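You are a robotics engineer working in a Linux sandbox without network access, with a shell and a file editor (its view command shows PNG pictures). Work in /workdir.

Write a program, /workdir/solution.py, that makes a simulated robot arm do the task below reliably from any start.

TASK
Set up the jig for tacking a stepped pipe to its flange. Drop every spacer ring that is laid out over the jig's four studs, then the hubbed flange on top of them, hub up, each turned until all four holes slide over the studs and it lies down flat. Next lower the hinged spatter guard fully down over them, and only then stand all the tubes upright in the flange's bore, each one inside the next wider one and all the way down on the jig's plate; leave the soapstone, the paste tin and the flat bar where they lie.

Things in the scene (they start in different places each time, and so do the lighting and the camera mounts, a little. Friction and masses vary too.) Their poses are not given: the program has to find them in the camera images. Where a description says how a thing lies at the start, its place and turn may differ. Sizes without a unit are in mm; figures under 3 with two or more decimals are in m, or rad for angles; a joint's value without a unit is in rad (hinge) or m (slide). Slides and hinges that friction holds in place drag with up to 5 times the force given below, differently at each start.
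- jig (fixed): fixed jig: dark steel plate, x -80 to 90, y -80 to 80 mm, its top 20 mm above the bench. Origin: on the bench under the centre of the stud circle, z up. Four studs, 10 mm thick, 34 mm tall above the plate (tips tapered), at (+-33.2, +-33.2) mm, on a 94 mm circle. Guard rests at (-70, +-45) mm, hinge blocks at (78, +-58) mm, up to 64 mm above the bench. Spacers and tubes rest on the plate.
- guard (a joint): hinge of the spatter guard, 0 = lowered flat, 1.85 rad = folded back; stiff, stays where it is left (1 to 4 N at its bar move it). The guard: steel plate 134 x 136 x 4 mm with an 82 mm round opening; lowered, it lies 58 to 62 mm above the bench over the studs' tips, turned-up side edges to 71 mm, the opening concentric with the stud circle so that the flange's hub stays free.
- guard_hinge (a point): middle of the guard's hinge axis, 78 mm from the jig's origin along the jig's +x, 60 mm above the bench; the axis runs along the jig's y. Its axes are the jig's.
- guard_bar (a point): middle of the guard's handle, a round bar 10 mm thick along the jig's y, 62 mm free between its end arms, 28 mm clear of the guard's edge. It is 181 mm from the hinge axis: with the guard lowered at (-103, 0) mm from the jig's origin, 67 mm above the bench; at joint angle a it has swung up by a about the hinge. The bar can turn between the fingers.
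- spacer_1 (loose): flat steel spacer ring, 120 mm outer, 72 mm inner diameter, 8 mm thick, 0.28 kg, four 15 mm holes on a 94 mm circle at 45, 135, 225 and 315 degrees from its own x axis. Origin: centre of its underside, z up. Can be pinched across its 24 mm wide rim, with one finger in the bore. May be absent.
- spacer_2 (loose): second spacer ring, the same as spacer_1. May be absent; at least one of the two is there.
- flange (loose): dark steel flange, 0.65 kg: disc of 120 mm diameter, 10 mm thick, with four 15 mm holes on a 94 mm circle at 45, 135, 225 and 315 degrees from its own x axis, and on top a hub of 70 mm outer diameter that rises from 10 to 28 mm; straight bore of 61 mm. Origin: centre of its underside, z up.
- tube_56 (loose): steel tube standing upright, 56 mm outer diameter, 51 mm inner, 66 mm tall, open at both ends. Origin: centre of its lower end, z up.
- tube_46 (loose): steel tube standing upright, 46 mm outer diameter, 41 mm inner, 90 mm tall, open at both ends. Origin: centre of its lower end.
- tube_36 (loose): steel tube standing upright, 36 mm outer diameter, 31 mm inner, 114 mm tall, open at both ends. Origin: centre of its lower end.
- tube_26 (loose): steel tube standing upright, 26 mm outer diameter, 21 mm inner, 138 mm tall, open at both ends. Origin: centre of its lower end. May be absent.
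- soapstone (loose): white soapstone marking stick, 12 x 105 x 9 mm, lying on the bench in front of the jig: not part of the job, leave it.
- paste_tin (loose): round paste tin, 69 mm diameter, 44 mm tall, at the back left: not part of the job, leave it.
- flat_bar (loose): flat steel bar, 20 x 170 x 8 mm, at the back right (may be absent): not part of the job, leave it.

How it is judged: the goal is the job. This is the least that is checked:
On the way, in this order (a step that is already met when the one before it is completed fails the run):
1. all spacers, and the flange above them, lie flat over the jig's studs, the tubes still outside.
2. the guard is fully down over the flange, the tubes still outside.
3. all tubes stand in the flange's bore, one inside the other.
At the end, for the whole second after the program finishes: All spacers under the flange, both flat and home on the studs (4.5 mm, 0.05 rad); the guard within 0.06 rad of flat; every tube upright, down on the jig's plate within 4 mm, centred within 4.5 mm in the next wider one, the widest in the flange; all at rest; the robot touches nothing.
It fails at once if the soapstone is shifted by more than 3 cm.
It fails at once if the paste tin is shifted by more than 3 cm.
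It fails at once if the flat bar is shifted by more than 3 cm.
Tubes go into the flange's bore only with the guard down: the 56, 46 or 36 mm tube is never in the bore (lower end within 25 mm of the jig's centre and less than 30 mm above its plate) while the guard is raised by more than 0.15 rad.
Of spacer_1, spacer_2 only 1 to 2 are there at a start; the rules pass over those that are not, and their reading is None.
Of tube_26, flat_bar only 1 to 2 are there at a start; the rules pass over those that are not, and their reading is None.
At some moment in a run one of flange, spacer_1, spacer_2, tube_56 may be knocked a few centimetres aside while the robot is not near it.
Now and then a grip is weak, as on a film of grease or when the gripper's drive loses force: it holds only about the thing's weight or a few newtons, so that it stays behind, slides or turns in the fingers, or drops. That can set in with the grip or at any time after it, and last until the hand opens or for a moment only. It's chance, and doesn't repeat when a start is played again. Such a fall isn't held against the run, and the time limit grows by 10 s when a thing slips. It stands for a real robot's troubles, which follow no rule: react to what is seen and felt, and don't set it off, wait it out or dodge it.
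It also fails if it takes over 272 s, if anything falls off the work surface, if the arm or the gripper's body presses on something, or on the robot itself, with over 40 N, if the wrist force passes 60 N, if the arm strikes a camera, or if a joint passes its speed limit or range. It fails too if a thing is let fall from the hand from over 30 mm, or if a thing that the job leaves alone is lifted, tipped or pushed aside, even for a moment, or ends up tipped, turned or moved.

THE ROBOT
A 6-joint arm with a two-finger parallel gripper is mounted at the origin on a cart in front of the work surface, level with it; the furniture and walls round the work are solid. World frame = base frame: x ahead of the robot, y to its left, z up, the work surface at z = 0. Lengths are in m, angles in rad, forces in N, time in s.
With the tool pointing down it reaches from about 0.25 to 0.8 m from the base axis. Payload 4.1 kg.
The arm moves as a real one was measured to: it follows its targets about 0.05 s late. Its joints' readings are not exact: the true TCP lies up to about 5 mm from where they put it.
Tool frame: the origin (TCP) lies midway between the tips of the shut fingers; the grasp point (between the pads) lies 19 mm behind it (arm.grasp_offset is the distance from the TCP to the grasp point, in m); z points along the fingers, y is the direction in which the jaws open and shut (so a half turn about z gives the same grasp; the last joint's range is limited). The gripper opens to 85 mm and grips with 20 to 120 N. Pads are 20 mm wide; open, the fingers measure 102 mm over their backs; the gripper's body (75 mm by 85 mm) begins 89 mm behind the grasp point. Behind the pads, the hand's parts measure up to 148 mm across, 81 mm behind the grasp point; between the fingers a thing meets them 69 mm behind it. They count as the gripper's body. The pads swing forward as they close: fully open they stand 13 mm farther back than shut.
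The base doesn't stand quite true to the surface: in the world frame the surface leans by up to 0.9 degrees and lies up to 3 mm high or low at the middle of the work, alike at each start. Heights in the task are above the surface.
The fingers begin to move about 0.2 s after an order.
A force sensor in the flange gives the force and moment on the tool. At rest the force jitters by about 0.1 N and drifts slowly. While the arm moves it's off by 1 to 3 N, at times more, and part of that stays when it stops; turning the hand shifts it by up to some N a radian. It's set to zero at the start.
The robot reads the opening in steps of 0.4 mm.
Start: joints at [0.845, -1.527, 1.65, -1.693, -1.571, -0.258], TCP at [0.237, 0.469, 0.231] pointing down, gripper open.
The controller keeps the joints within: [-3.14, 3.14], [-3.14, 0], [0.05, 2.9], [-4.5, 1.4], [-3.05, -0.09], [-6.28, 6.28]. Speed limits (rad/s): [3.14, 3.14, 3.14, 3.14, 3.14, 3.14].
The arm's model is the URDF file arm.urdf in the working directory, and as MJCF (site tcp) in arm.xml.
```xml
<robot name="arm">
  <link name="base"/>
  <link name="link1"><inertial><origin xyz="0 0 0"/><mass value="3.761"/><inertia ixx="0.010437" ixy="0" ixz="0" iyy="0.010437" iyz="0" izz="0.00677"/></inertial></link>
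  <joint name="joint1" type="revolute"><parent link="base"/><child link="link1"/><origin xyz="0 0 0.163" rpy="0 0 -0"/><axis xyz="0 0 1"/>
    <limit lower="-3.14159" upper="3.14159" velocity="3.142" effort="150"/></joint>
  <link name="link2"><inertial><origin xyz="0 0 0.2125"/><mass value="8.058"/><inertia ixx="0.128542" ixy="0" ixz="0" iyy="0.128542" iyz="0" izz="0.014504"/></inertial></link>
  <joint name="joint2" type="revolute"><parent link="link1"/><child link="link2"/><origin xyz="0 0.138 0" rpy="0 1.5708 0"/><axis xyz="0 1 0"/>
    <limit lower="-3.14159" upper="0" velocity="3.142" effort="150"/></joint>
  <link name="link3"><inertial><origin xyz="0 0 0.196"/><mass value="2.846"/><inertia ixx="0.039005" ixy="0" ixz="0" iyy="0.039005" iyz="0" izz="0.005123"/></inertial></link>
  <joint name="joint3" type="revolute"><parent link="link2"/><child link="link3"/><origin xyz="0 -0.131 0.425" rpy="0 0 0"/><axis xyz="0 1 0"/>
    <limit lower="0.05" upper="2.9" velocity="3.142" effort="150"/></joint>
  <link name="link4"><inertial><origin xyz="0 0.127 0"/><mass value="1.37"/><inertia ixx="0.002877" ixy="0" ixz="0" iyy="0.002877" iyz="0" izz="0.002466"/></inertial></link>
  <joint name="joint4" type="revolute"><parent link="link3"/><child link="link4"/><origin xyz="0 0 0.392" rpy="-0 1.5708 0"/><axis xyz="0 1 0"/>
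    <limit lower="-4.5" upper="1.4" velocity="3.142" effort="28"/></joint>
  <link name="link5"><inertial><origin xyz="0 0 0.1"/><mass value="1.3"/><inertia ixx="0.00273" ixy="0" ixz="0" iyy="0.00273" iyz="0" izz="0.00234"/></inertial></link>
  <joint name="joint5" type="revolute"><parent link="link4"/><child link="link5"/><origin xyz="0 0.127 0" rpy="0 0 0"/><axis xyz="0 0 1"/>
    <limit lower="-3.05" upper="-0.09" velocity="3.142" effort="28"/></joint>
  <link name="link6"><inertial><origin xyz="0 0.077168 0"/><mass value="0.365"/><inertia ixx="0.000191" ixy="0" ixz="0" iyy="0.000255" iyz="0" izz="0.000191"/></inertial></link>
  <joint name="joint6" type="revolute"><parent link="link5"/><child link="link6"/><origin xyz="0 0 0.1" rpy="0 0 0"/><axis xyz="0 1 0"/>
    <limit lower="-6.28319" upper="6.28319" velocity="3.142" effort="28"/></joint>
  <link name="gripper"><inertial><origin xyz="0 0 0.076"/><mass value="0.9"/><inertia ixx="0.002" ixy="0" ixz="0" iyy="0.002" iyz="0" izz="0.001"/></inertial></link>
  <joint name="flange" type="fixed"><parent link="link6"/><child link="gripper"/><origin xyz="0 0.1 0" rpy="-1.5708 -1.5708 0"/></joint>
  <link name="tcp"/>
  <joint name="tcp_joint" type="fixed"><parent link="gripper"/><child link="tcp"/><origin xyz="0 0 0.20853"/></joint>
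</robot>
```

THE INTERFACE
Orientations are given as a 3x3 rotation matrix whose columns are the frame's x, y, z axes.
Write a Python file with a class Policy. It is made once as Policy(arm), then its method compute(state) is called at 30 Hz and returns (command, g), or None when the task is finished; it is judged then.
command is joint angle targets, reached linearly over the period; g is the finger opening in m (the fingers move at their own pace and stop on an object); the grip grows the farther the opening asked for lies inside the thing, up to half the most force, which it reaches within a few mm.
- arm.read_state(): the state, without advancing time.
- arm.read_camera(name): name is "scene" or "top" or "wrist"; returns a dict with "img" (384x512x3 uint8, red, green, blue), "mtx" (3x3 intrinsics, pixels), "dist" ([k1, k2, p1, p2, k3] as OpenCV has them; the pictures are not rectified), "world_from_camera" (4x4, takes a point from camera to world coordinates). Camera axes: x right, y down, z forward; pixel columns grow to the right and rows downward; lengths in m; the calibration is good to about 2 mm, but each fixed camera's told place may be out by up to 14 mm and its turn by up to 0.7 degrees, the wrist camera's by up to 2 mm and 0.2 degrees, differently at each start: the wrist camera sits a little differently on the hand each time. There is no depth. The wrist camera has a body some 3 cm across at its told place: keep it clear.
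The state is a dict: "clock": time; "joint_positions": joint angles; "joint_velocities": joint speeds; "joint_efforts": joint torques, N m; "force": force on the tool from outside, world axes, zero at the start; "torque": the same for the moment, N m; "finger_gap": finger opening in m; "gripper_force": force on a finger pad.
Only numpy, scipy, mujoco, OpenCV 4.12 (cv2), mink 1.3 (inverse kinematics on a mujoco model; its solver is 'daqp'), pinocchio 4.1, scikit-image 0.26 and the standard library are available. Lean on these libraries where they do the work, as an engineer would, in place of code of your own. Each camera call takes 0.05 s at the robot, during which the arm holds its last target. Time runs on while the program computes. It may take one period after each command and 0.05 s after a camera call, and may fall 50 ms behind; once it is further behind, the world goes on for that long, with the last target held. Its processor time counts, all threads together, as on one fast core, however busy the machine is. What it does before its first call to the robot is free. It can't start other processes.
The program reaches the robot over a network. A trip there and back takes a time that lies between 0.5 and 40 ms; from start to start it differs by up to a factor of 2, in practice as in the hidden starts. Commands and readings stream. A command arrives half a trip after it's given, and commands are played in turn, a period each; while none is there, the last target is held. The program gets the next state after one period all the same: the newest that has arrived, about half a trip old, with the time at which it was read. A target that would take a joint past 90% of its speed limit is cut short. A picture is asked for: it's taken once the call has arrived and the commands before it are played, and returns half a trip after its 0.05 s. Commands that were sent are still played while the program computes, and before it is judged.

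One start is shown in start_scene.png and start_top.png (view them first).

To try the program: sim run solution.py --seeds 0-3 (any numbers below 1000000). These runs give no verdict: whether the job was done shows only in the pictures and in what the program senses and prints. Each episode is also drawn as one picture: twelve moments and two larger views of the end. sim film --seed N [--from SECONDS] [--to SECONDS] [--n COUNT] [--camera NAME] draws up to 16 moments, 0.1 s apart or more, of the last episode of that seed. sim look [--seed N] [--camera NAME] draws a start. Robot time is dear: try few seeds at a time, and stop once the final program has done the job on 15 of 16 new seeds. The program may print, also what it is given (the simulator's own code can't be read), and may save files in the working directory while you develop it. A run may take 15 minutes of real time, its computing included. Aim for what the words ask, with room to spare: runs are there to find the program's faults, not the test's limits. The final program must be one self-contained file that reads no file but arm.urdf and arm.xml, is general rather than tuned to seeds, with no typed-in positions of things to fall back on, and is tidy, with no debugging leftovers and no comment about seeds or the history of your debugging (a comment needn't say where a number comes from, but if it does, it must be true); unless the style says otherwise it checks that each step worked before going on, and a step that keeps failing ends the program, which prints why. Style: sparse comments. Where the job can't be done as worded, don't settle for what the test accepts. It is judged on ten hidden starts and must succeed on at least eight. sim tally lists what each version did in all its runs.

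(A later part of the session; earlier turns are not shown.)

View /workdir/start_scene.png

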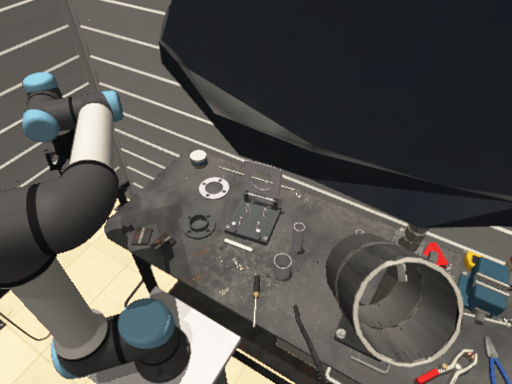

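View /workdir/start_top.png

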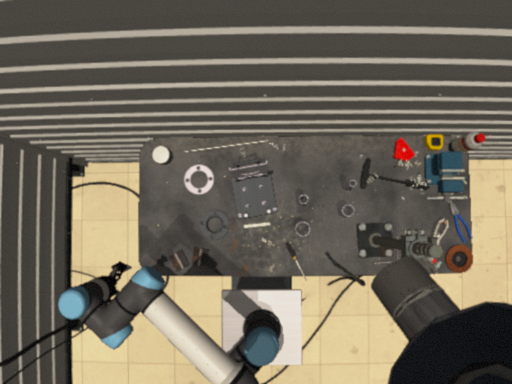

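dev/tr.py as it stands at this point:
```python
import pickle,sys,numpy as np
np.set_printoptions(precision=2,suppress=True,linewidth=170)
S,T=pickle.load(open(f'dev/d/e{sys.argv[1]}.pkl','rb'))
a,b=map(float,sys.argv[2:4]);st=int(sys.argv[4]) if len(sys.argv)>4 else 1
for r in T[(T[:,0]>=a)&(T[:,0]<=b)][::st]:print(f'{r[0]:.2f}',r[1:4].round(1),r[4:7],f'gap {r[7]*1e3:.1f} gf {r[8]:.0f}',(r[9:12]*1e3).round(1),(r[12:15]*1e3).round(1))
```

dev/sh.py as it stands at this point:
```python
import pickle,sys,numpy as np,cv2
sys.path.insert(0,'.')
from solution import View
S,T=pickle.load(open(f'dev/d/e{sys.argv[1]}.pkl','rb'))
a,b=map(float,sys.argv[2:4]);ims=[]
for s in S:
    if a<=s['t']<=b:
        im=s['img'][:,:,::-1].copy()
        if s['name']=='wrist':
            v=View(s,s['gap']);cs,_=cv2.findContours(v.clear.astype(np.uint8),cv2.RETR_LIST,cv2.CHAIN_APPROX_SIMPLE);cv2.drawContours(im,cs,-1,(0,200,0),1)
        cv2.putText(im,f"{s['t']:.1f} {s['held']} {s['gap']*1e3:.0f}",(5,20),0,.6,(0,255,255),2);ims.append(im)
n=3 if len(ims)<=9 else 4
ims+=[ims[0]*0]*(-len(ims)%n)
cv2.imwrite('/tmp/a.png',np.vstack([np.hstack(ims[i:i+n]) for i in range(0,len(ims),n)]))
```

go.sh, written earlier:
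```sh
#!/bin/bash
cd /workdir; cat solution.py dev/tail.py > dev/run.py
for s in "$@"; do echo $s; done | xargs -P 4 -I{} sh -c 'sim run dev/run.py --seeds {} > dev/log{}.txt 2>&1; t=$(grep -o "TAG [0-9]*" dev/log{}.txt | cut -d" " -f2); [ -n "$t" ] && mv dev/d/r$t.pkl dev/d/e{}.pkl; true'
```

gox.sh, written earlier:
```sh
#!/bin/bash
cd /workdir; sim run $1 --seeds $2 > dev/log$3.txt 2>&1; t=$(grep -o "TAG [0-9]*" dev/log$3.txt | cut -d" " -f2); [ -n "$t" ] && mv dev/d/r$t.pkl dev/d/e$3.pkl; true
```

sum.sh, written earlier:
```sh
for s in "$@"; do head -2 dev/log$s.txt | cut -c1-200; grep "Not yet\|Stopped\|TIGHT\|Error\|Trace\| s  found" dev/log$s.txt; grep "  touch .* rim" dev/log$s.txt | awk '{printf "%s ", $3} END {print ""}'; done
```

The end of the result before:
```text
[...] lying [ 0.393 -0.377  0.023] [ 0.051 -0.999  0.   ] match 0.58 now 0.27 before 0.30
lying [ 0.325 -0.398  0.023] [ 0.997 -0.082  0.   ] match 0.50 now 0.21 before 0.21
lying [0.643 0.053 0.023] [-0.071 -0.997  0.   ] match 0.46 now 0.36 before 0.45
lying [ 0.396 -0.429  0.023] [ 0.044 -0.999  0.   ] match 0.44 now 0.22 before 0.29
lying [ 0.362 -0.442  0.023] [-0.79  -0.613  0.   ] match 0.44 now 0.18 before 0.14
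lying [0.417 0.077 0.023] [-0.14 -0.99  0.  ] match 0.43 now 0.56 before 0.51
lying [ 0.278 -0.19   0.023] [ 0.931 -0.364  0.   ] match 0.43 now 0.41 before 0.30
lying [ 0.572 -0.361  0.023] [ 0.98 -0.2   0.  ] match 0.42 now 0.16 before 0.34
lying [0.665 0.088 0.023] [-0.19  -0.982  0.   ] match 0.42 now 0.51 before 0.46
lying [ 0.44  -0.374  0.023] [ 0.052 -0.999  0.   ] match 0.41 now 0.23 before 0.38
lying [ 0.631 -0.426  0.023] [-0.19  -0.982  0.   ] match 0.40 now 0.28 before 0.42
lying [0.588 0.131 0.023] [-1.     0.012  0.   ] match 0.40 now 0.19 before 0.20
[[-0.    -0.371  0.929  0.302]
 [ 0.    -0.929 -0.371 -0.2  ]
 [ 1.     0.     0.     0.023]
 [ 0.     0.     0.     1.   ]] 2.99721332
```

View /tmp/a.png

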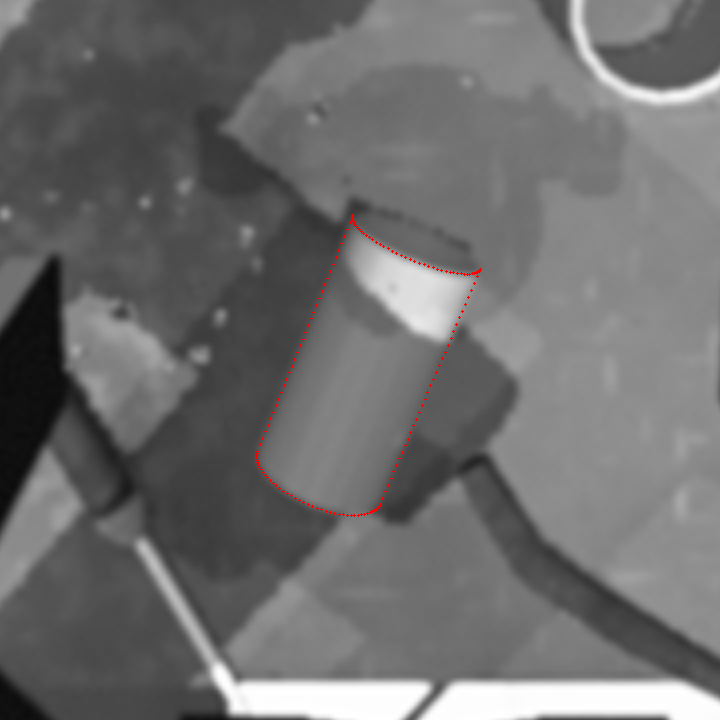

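```bash
cd /workdir; cat > dev/exp2.py <<'E'

class Policy(Policy):
    done = ()
    def place(self, part):
        if part.name not in PLAN or part.name in self.done:
            return (yield from super().place(part))
        self.done += (part.name,)
        yield from self.move(shifted(self.goal, (0, 0, 0.02)))
        if part.kind == 'tube':
            seat, _ = self.seat(part)
            side = self.jig @ frame((0, -0.19, 0))
            T = self.goal @ self.grip
            d = np.array(PLAN[part.name][:2] + (0,)); d = d / np.linalg.norm(d)
            ax = self.goal[:3, 1] * np.sign(np.cross(self.goal[:3, 1], (0, 0, 1)) @ d)
            U = frame(T[:3, 3], Rotation.from_rotvec(ax * PLAN[part.name][2]).as_matrix() @ T[:3, :3])
            yield from self.move(U @ np.linalg.inv(self.grip))
            yield from self.fingers(OPEN); yield from self.wait(.5)
        else:
            x, y, a = PLAN[part.name]
            T = self.hand_for(part, self.jig @ frame((x, y, 0.075), rot('z', a)))
            yield from self.travel(T)
            yield from self.lower(T[2, 3] - 0.03, [T[2, 3] - .02])
            yield from self.fingers(min(part.pinch + .012, OPEN)); yield from self.wait(.5)
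        yield from self.move(shifted(self.goal, (0, 0, .06)))
        yield from self.fingers(0.0)
        raise Setback('INJECTED')
E
(cat solution.py dev/tail.py; echo "PLAN={'spacer':(-0.006,0.004,0.35),'tube_46':(1,0.01,.6),'tube_26':(0.01,1,.35)}"; cat dev/exp2.py) > dev/x1.py
(cat solution.py dev/tail.py; echo "PLAN={'flange':(-0.015,0.025,0.2),'tube_36':(-1,1,.45),'tube_56':(1,1,.8)}"; cat dev/exp2.py) > dev/x2.py
dev/gox.sh dev/x1.py 1 x1 & dev/gox.sh dev/x2.py 6 x2 & dev/go.sh 12 17; wait; sh dev/sum.sh 12 17 x1 x2
```

```text
seed 12: ran (134.42 s, 7.48 s of it while the program computed)
  peaks (forces smoothed over 0.04 s; joint_speed as a share of its limit): {'wrist_N': 20.33, 'joint_speed': 0.82}
      15.2 s  found spacer, spacer, flange, tube_56, tube_46, tube_36, tube_26
-1.26 -1.45 -2.97 -1.54 -0.53 -0.89 115.97 1.85 
seed 17: ran (135.86 s, 10.15 s of it while the program computed)
  peaks (forces smoothed over 0.04 s; joint_speed as a share of its limit): {'wrist_N': 22.12, 'joint_speed': 0.71}
      15.4 s  found spacer, spacer, flange, tube_56, tube_46, tube_36, tube_26
-1.93 -2.14 -2.09 -1.26 -1.72 -1.17 -0.89 
seed 1: ran (202.65 s, 17.89 s of it while the program computed)
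  peaks (forces smoothed over 0.04 s; joint_speed as a share of its limit): {'wrist_N': 19.67, 'joint_speed': 0.83}
      15.6 s  found spacer, flange, tube_56, tube_46, tube_36, tube_26
      30.0 s  spacer on the studs? Not yet: INJECTED
      51.2 s  spacer on the studs? Not yet: the grip on the spacer gave way
     127.2 s  tube_46 in the bore? Not yet: INJECTED
     193.2 s  tube_26 in the bore? Not yet: INJECTED
    Stopped: the tube_26 lies where it cannot be gripped
-1.04 -1.46 -0.46 -0.27 -0.34 
seed 6: ran (16.32 s, 0.57 s of it while the program computed)
  peaks (forces smoothed over 0.04 s; joint_speed as a share of its limit): {'wrist_N': 21.42, 'joint_speed': 0.58}
    Stopped: the hand ran into something
```

```bash
cd /workdir; f(){ awk -v a=$2 -v b=$3 '$1>=a && $1<=b' dev/log$1.txt | grep -v "route room.*None\| face "; echo ======; }; f x1 28 75; f x1 126 165; f x1 192 210; cat dev/logx2.txt; python dev/tr.py x2 13.6 16.4 2; f 12 116 135; python dev/sh.py x1 193 210
```

View /tmp/a.png

```text
      30.0 s  spacer on the studs? Not yet: INJECTED
      32.1      seated spacer d [-2.2   0.94 15.96] lean 0.063 support 0.23
      33.2      seated spacer d [ 0.63 -0.37  0.41] lean 0.024 support 0.11
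      33.2      grasp room -0.007 tilt 0.00 yaw 3.67
      40.6      find spacer [ 0.555   0.0004 -0.0038] match 0.69 support 0.40
      40.6      askew [ 0.5651 -0.0103  0.0525] lean 0.03 match 0.98 support 0.53
      40.6      askew [ 0.5651 -0.0103  0.0525] lean 0.03 match 0.98 support 0.53
      40.6      askew [ 0.5651 -0.0103  0.0526] lean 0.03 match 0.98 support 0.54
      40.6      askew [ 0.5651 -0.0103  0.0524] lean 0.03 match 0.97 support 0.53
      40.6      askew [ 0.5651 -0.0103  0.0525] lean 0.03 match 0.97 support 0.53
      40.6      askew [ 0.5651 -0.0103  0.0525] lean 0.03 match 0.97 support 0.53
      40.6      askew [ 0.5651 -0.0103  0.0525] lean 0.03 match 0.97 support 0.53
      40.6      askew [ 0.5651 -0.0103  0.0526] lean 0.03 match 0.97 support 0.53
      40.6      askew [ 0.5651 -0.0103  0.0524] lean 0.03 match 0.96 support 0.53
      40.6      askew [ 0.5651 -0.0103  0.0525] lean 0.03 match 0.96 support 0.53
      40.6      askew [ 0.5651 -0.0103  0.0524] lean 0.03 match 0.96 support 0.53
      40.6      askew [ 0.5651 -0.0103  0.0525] lean 0.03 match 0.96 support 0.53
      40.6      askew [ 0.5651 -0.0103  0.0525] lean 0.03 match 0.96 support 0.53
      40.6      askew [ 0.5651 -0.0103  0.0525] lean 0.03 match 0.95 support 0.53
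      40.6      askew [ 0.5651 -0.0103  0.0525] lean 0.03 match 0.95 support 0.53
      40.6      askew [ 0.5651 -0.0103  0.0525] lean 0.03 match 0.95 support 0.53
      40.6      grasp room -0.000 tilt 0.00 yaw 3.66
      51.0      gap 0.008975 force 0.0 [-3.7014 10.5356  0.9839]
      51.2 s  spacer on the studs? Not yet: the grip on the spacer gave way
      53.0      seated spacer d [ 1.97 -1.4  -5.8 ] lean 0.068 support 0.22
      54.1      seated spacer d [1.39 2.1  2.78] lean 0.056 support 0.12
      54.1      grasp room -0.007 tilt 0.00 yaw 3.66
      60.5      find spacer [ 0.5499 -0.0034 -0.0066] match 0.71 support 0.37
      61.7      find spacer [0.5577 0.0043 0.0112] match 0.69 support 0.37
      61.7      askew [ 0.5569 -0.0004  0.0434] lean 0.45 match 0.98 support 0.83
      61.7      askew [ 0.5569 -0.0004  0.0434] lean 0.45 match 0.95 support 0.83
      61.7      askew [ 0.5569 -0.0004  0.0434] lean 0.45 match 0.94 support 0.83
      61.7      askew [ 0.5569 -0.0004  0.0434] lean 0.45 match 0.92 support 0.83
      61.7      askew [ 0.5569 -0.0004  0.0434] lean 0.45 match 0.92 support 0.82
      61.7      askew [ 0.5569 -0.0004  0.0434] lean 0.45 match 0.91 support 0.83
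      61.7      askew [ 0.5569 -0.0004  0.0434] lean 0.45 match 0.88 support 0.83
      61.7      askew [ 0.5569 -0.0004  0.0434] lean 0.45 match 0.87 support 0.83
      61.7      askew [ 0.5569 -0.0004  0.0434] lean 0.45 match 0.86 support 0.83
      61.7      askew [0.5534 0.0013 0.0405] lean 0.55 match 0.86 support 0.39
      61.7      askew [ 0.5569 -0.0004  0.0434] lean 0.45 match 0.83 support 0.83
      61.7      askew [0.5544 0.0013 0.0388] lean 0.49 match 0.82 support 0.34
      61.7      askew [ 0.5569 -0.0004  0.0434] lean 0.45 match 0.81 support 0.83
      61.7      askew [ 0.5569 -0.0004  0.0434] lean 0.45 match 0.81 support 0.83
      61.7      askew [ 0.5569 -0.0004  0.0434] lean 0.45 match 0.80 support 0.83
      61.7      askew [ 0.5569 -0.0004  0.0434] lean 0.45 match 0.80 support 0.83
      61.7      grasp room 0.017 tilt 0.00 yaw 0.43
      68.1      gap 0.019745 force 57.648920661304146 [-8.3899  1.1588  5.9118]
      70.3      held d [-0.05 -0.47 -1.42] rot [0.0105 0.0089 0.0066] support 0.99
      70.3      stage [0.5148 0.1916 0.0379] free False yaw 3.32
      74.6      held d [ 0.31  0.13 -0.31] rot [-0.0095 -0.003  -0.0018] support 0.97
======
     127.2 s  tube_46 in the bore? Not yet: INJECTED
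     128.3      grasp room 0.021 tilt 0.17 yaw 1.16
     133.5      lying [ 0.3681 -0.1902  0.023 ] [ 0.2899 -0.9571  0.    ] match 0.83 now 0.91 before 0.17
     133.5      lying [ 0.3947 -0.378   0.023 ] [ 0.0423 -0.9991  0.    ] match 0.55 now 0.45 before 0.30
     133.5      lying [ 0.6039 -0.449   0.023 ] [ 0.9797 -0.2002  0.    ] match 0.53 now 0.37 before 0.44
     133.5      lying [0.3331 0.0665 0.023 ] [-0.3001 -0.9539  0.    ] match 0.51 now 0.32 before 0.61
     133.5      lying [ 0.329 -0.397  0.023] [ 0.9998 -0.0216  0.    ] match 0.50 now 0.43 before 0.23
     133.5      lying [ 0.3675 -0.4364  0.023 ] [-0.79   -0.6131  0.    ] match 0.47 now 0.29 before 0.18
     133.5      lying [ 0.3754 -0.214   0.023 ] [ 0.2856 -0.9583  0.    ] match 0.47 now 0.49 before 0.13
     133.5      lying [0.3252 0.0356 0.023 ] [-0.2482 -0.9687  0.    ] match 0.46 now 0.25 before 0.38
     133.5      lying [ 0.3966 -0.4247  0.023 ] [ 0.041  -0.9992  0.    ] match 0.44 now 0.36 before 0.24
     133.5      lying [0.5789 0.098  0.023 ] [-0.9921 -0.1252  0.    ] match 0.44 now 0.29 before 0.18
     133.5      lying [0.4735 0.0236 0.023 ] [ 0.1053 -0.9944  0.    ] match 0.43 now 0.49 before 0.40
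     133.5      lying [ 0.269  -0.0506  0.023 ] [ 0.5557 -0.8314  0.    ] match 0.42 now 0.30 before 0.25
     133.5      lying [ 0.6272 -0.4264  0.023 ] [-0.2482 -0.9687  0.    ] match 0.41 now 0.38 before 0.35
     136.2      stand up room 0.02 [ 0.3961 -0.2753  0.023 ] [-0.3471  0.9378 -0.    ]
     146.2      gap 0.041285 force 62.322854140133366 [-10.528    9.0668   4.6401]
     153.5      grasp room 0.045 tilt 0.17 yaw 1.93
     155.3      find tube_46 [ 0.3994 -0.276  -0.0037] match 0.99 support 1.00
     157.8      gap 0.040926 force 61.31092655216694 [2.0076 5.9724 8.9301]
     158.2      foot [0. 0. 0.] support 0.70 from 0.70
     158.2      held d [-1.93 -0.06 -4.18] rot [ 0.     -0.      0.0006] support 0.96
     158.2      stage [ 0.5168 -0.1542  0.0988] free True yaw 1.20
     158.2      route room 0.012 z 0.169 detour (0.0, 0.1, 0, 0, 0, 0)
     162.8      foot [ 0.05 -0.02  0.01] support 0.54 from 0.51
     162.8      held d [ 0.29 -0.02  0.33] rot [-0. -0.  0.] support 0.92
     163.7      foot [ 0.03 -0.04 -0.03] support 0.87 from 0.87
     163.7      held d [0.12 0.03 0.01] rot [-0.     -0.      0.0001] support 0.92
     163.7      seated tube_56 d [-0.05 -0.13  0.  ] lean 0.000 support 0.95
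     164.4      held d [0.   0.   0.03] rot [ 0. -0.  0.] support 0.91
======
     193.2 s  tube_26 in the bore? Not yet: INJECTED
     194.2      grasp room 0.075 tilt 0.00 yaw 1.11
     198.4      lying [ 0.6908 -0.1804  0.013 ] [-0.6741 -0.7386  0.    ] match 0.87 now 0.57 before 0.10
     198.4      lying [ 0.5519 -0.4031  0.013 ] [ 0.9786 -0.2059  0.    ] match 0.69 now 0.70 before 0.69
     198.4      lying [ 0.7048 -0.164   0.013 ] [-0.669  -0.7433  0.    ] match 0.65 now 0.37 before 0.13
     198.4      lying [ 0.7407 -0.181   0.013 ] [-0.0108 -0.9999  0.    ] match 0.60 now 0.37 before 0.62
     198.4      lying [ 0.7407 -0.153   0.013 ] [-0.0108 -0.9999  0.    ] match 0.59 now 0.39 before 0.66
     198.4      lying [ 0.6679 -0.2049  0.013 ] [-0.6692 -0.7431  0.    ] match 0.58 now 0.35 before 0.10
     198.4      lying [ 0.5752 -0.4068  0.013 ] [ 0.9733 -0.2294  0.    ] match 0.58 now 0.54 before 0.54
     198.4      lying [0.7101 0.1839 0.013 ] [ 0.1205 -0.9927  0.    ] match 0.57 now 0.28 before 0.51
     198.4      lying [0.7365 0.1446 0.013 ] [ 0.109 -0.994  0.   ] match 0.57 now 0.32 before 0.76
     198.4      lying [0.7345 0.1726 0.013 ] [ 0.109 -0.994  0.   ] match 0.57 now 0.49 before 0.70
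     198.4      lying [ 0.6064 -0.4442  0.013 ] [ 0.9797 -0.2002  0.    ] match 0.57 now 0.37 before 0.48
     201.2      stand up room -0.04375278590351989 [ 0.6914 -0.1805  0.013 ] [-0.6711 -0.7414  0.    ]
======
seed 6: ran (16.32 s, 0.57 s of it while the program computed)
  peaks (forces smoothed over 0.04 s; joint_speed as a share of its limit): {'wrist_N': 21.42, 'joint_speed': 0.58}
  printed:
       6.7      jig [ 0.5241 -0.0045  0.0049] -0.04235390314359036 match 0.7264094948768616
      12.8      cal [ 0.5239 -0.0049  0.0029] [ 0.0103 -0.0085  0.9999] mount [-0.0295  0.6602  0.1408] zoom 1.0046870584564973 support 0.9234558830496821
      14.7      touch 0.25
    Stopped: the hand ran into something
    TAG 1227982435
seed 6 drawn, picture: /workdir/pics/film_31_6.png
1 run
13.62 [-7.2 -5.   0.1] [-0.16  0.21  0.08] gap 0.0 gf 0 [523.9  -4.9  31. ] [523.9  -4.9  32. ]
13.69 [-7.2 -5.   0.2] [-0.14  0.19  0.08] gap 0.0 gf 0 [523.9  -4.9  29.7] [524.   -4.9  31.7]
13.76 [-7.1 -4.8  0.3] [-0.14  0.18  0.08] gap 0.0 gf 0 [523.9  -4.9  28.6] [524.   -4.9  30.5]
13.82 [-7.1 -4.9  0.3] [-0.14  0.19  0.09] gap 0.0 gf 0 [523.9  -4.9  27.6] [523.9  -4.9  29.2]
13.89 [-6.7 -5.   0.3] [-0.15  0.19  0.07] gap 0.0 gf 0 [523.9  -4.9  26.8] [523.9  -4.9  28.1]
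13.96 [-7.1 -4.8 -0.3] [-0.15  0.19  0.07] gap 0.0 gf 0 [523.9  -4.9  26. ] [523.9  -4.9  27.2]
14.03 [-7.  -4.9 -0.2] [-0.15  0.19  0.08] gap 0.0 gf 0 [523.9  -4.9  25.3] [523.9  -4.9  26.4]
14.09 [-7.1 -4.6 -0. ] [-0.15  0.19  0.09] gap 0.0 gf 0 [523.9  -4.9  24.7] [523.9  -4.9  25.7]
14.16 [-6.9 -4.4  0.5] [-0.14  0.19  0.08] gap 0.0 gf 0 [523.9  -4.9  24. ] [523.9  -4.9  25. ]
14.22 [-7.1 -4.6  0.1] [-0.14  0.2   0.1 ] gap 0.0 gf 0 [523.9  -4.9  23.3] [523.9  -4.9  24.4]
14.29 [-7.2 -4.5  0.4] [-0.14  0.18  0.08] gap 0.0 gf 0 [523.9  -4.9  22.7] [523.9  -4.9  23.7]
14.36 [-7.  -4.8  0.3] [-0.14  0.19  0.08] gap 0.0 gf 0 [523.9  -4.9  22. ] [523.9  -4.9  23. ]
14.43 [-7.6 -4.4  0.6] [-0.13  0.19  0.09] gap 0.0 gf 0 [523.9  -4.9  21.3] [523.9  -4.9  22.4]
14.49 [-6.9 -4.6  0.9] [-0.12  0.18  0.09] gap 0.0 gf 0 [523.9  -4.9  20.7] [523.9  -4.9  21.7]
14.56 [-7.3 -4.7  0.8] [-0.14  0.19  0.09] gap 0.0 gf 0 [523.9  -4.9  20. ] [523.9  -4.9  21. ]
14.62 [-8.2 -4.5  2.8] [-0.1   0.3   0.09] gap 0.0 gf 2 [523.9  -4.9  19.3] [523.9  -4.9  20.4]
14.69 [-19.   -2.7  24.8] [0.57 3.76 0.11] gap 0.0 gf 12 [523.9  -4.9  20.4] [524.   -4.9  19.9]
14.76 [-7.3 -4.7  0.8] [-0.13  0.21  0.09] gap 0.0 gf 0 [523.9  -4.9  24.2] [523.9  -4.9  20.3]
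14.82 [-7.9 -4.9 -1.1] [-0.13  0.2   0.1 ] gap 0.0 gf 0 [523.9  -4.9  28.7] [523.7  -4.8  21.7]
14.89 [-7.3 -4.2  2.9] [-0.12  0.17  0.09] gap 0.0 gf 0 [523.9  -4.9  21.5] [523.8  -4.9  27.1]
14.96 [-7.6 -4.8  0.6] [-0.14  0.17  0.09] gap 0.0 gf 0 [523.9  -4.9  20.2] [524.6  -5.   25.5]
     118.1      gap 0.02154 force 60.941964863955846 [ 0.1747 -0.4832  4.3863]
     118.5      foot [0. 0. 0.] support 0.60 from 0.60
     118.5      held d [-0.33  0.71 -0.35] rot [0.     0.     0.0002] support 0.72
     118.5      stage [ 0.5699 -0.1091  0.1451] free True yaw 1.74
     122.9      foot [0. 0. 0.] support 0.92 from 0.92
     122.9      held d [ 0.2  -0.7  -1.18] rot [0. 0. 0.] support 0.89
     123.8      foot [ 0.15 -0.42 -0.65] support 0.27 from 0.31
     123.8      SWUNG [ 1.64 -9.51  0.34] support 0.71
     123.8      held d [-0.1   2.26  1.33] rot [0.     0.     0.0001] support 0.98
     123.8      seated tube_36 d [-0.09 -0.42  0.  ] lean 0.000 support 0.77
     124.4      held d [0.   0.   0.03] rot [ 0. -0.  0.] support 0.98
     125.4      touch 115.97 rim 114.0 at 0.0000 0.0000 drift [0. 0.]
     125.7      held d [0.   0.   0.18] rot [-0.  0.  0.] support 0.93
     126.5      foot [ 0.09 -0.36 -0.56] support 0.27 from 0.22
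     126.5      SWUNG [  1.73 -10.05   0.38] support 0.80
     126.5      held d [  0.04 -10.92  -0.66] rot [-0.074  0.     0.   ] support 0.98
     126.5      seated tube_36 d [-0.01  0.1   0.  ] lean 0.000 support 0.78
     127.2      held d [ 0.    0.   -0.66] rot [-0. -0.  0.] support 0.88
     131.3      touch 1.85 rim 114.0 at 0.0000 0.0000 drift [0. 0.]
     133.0      seated tube_26 d [-0.88  0.53 -0.  ] lean 0.000 support 0.82
     133.0 s  tube_26 in the bore
======
```

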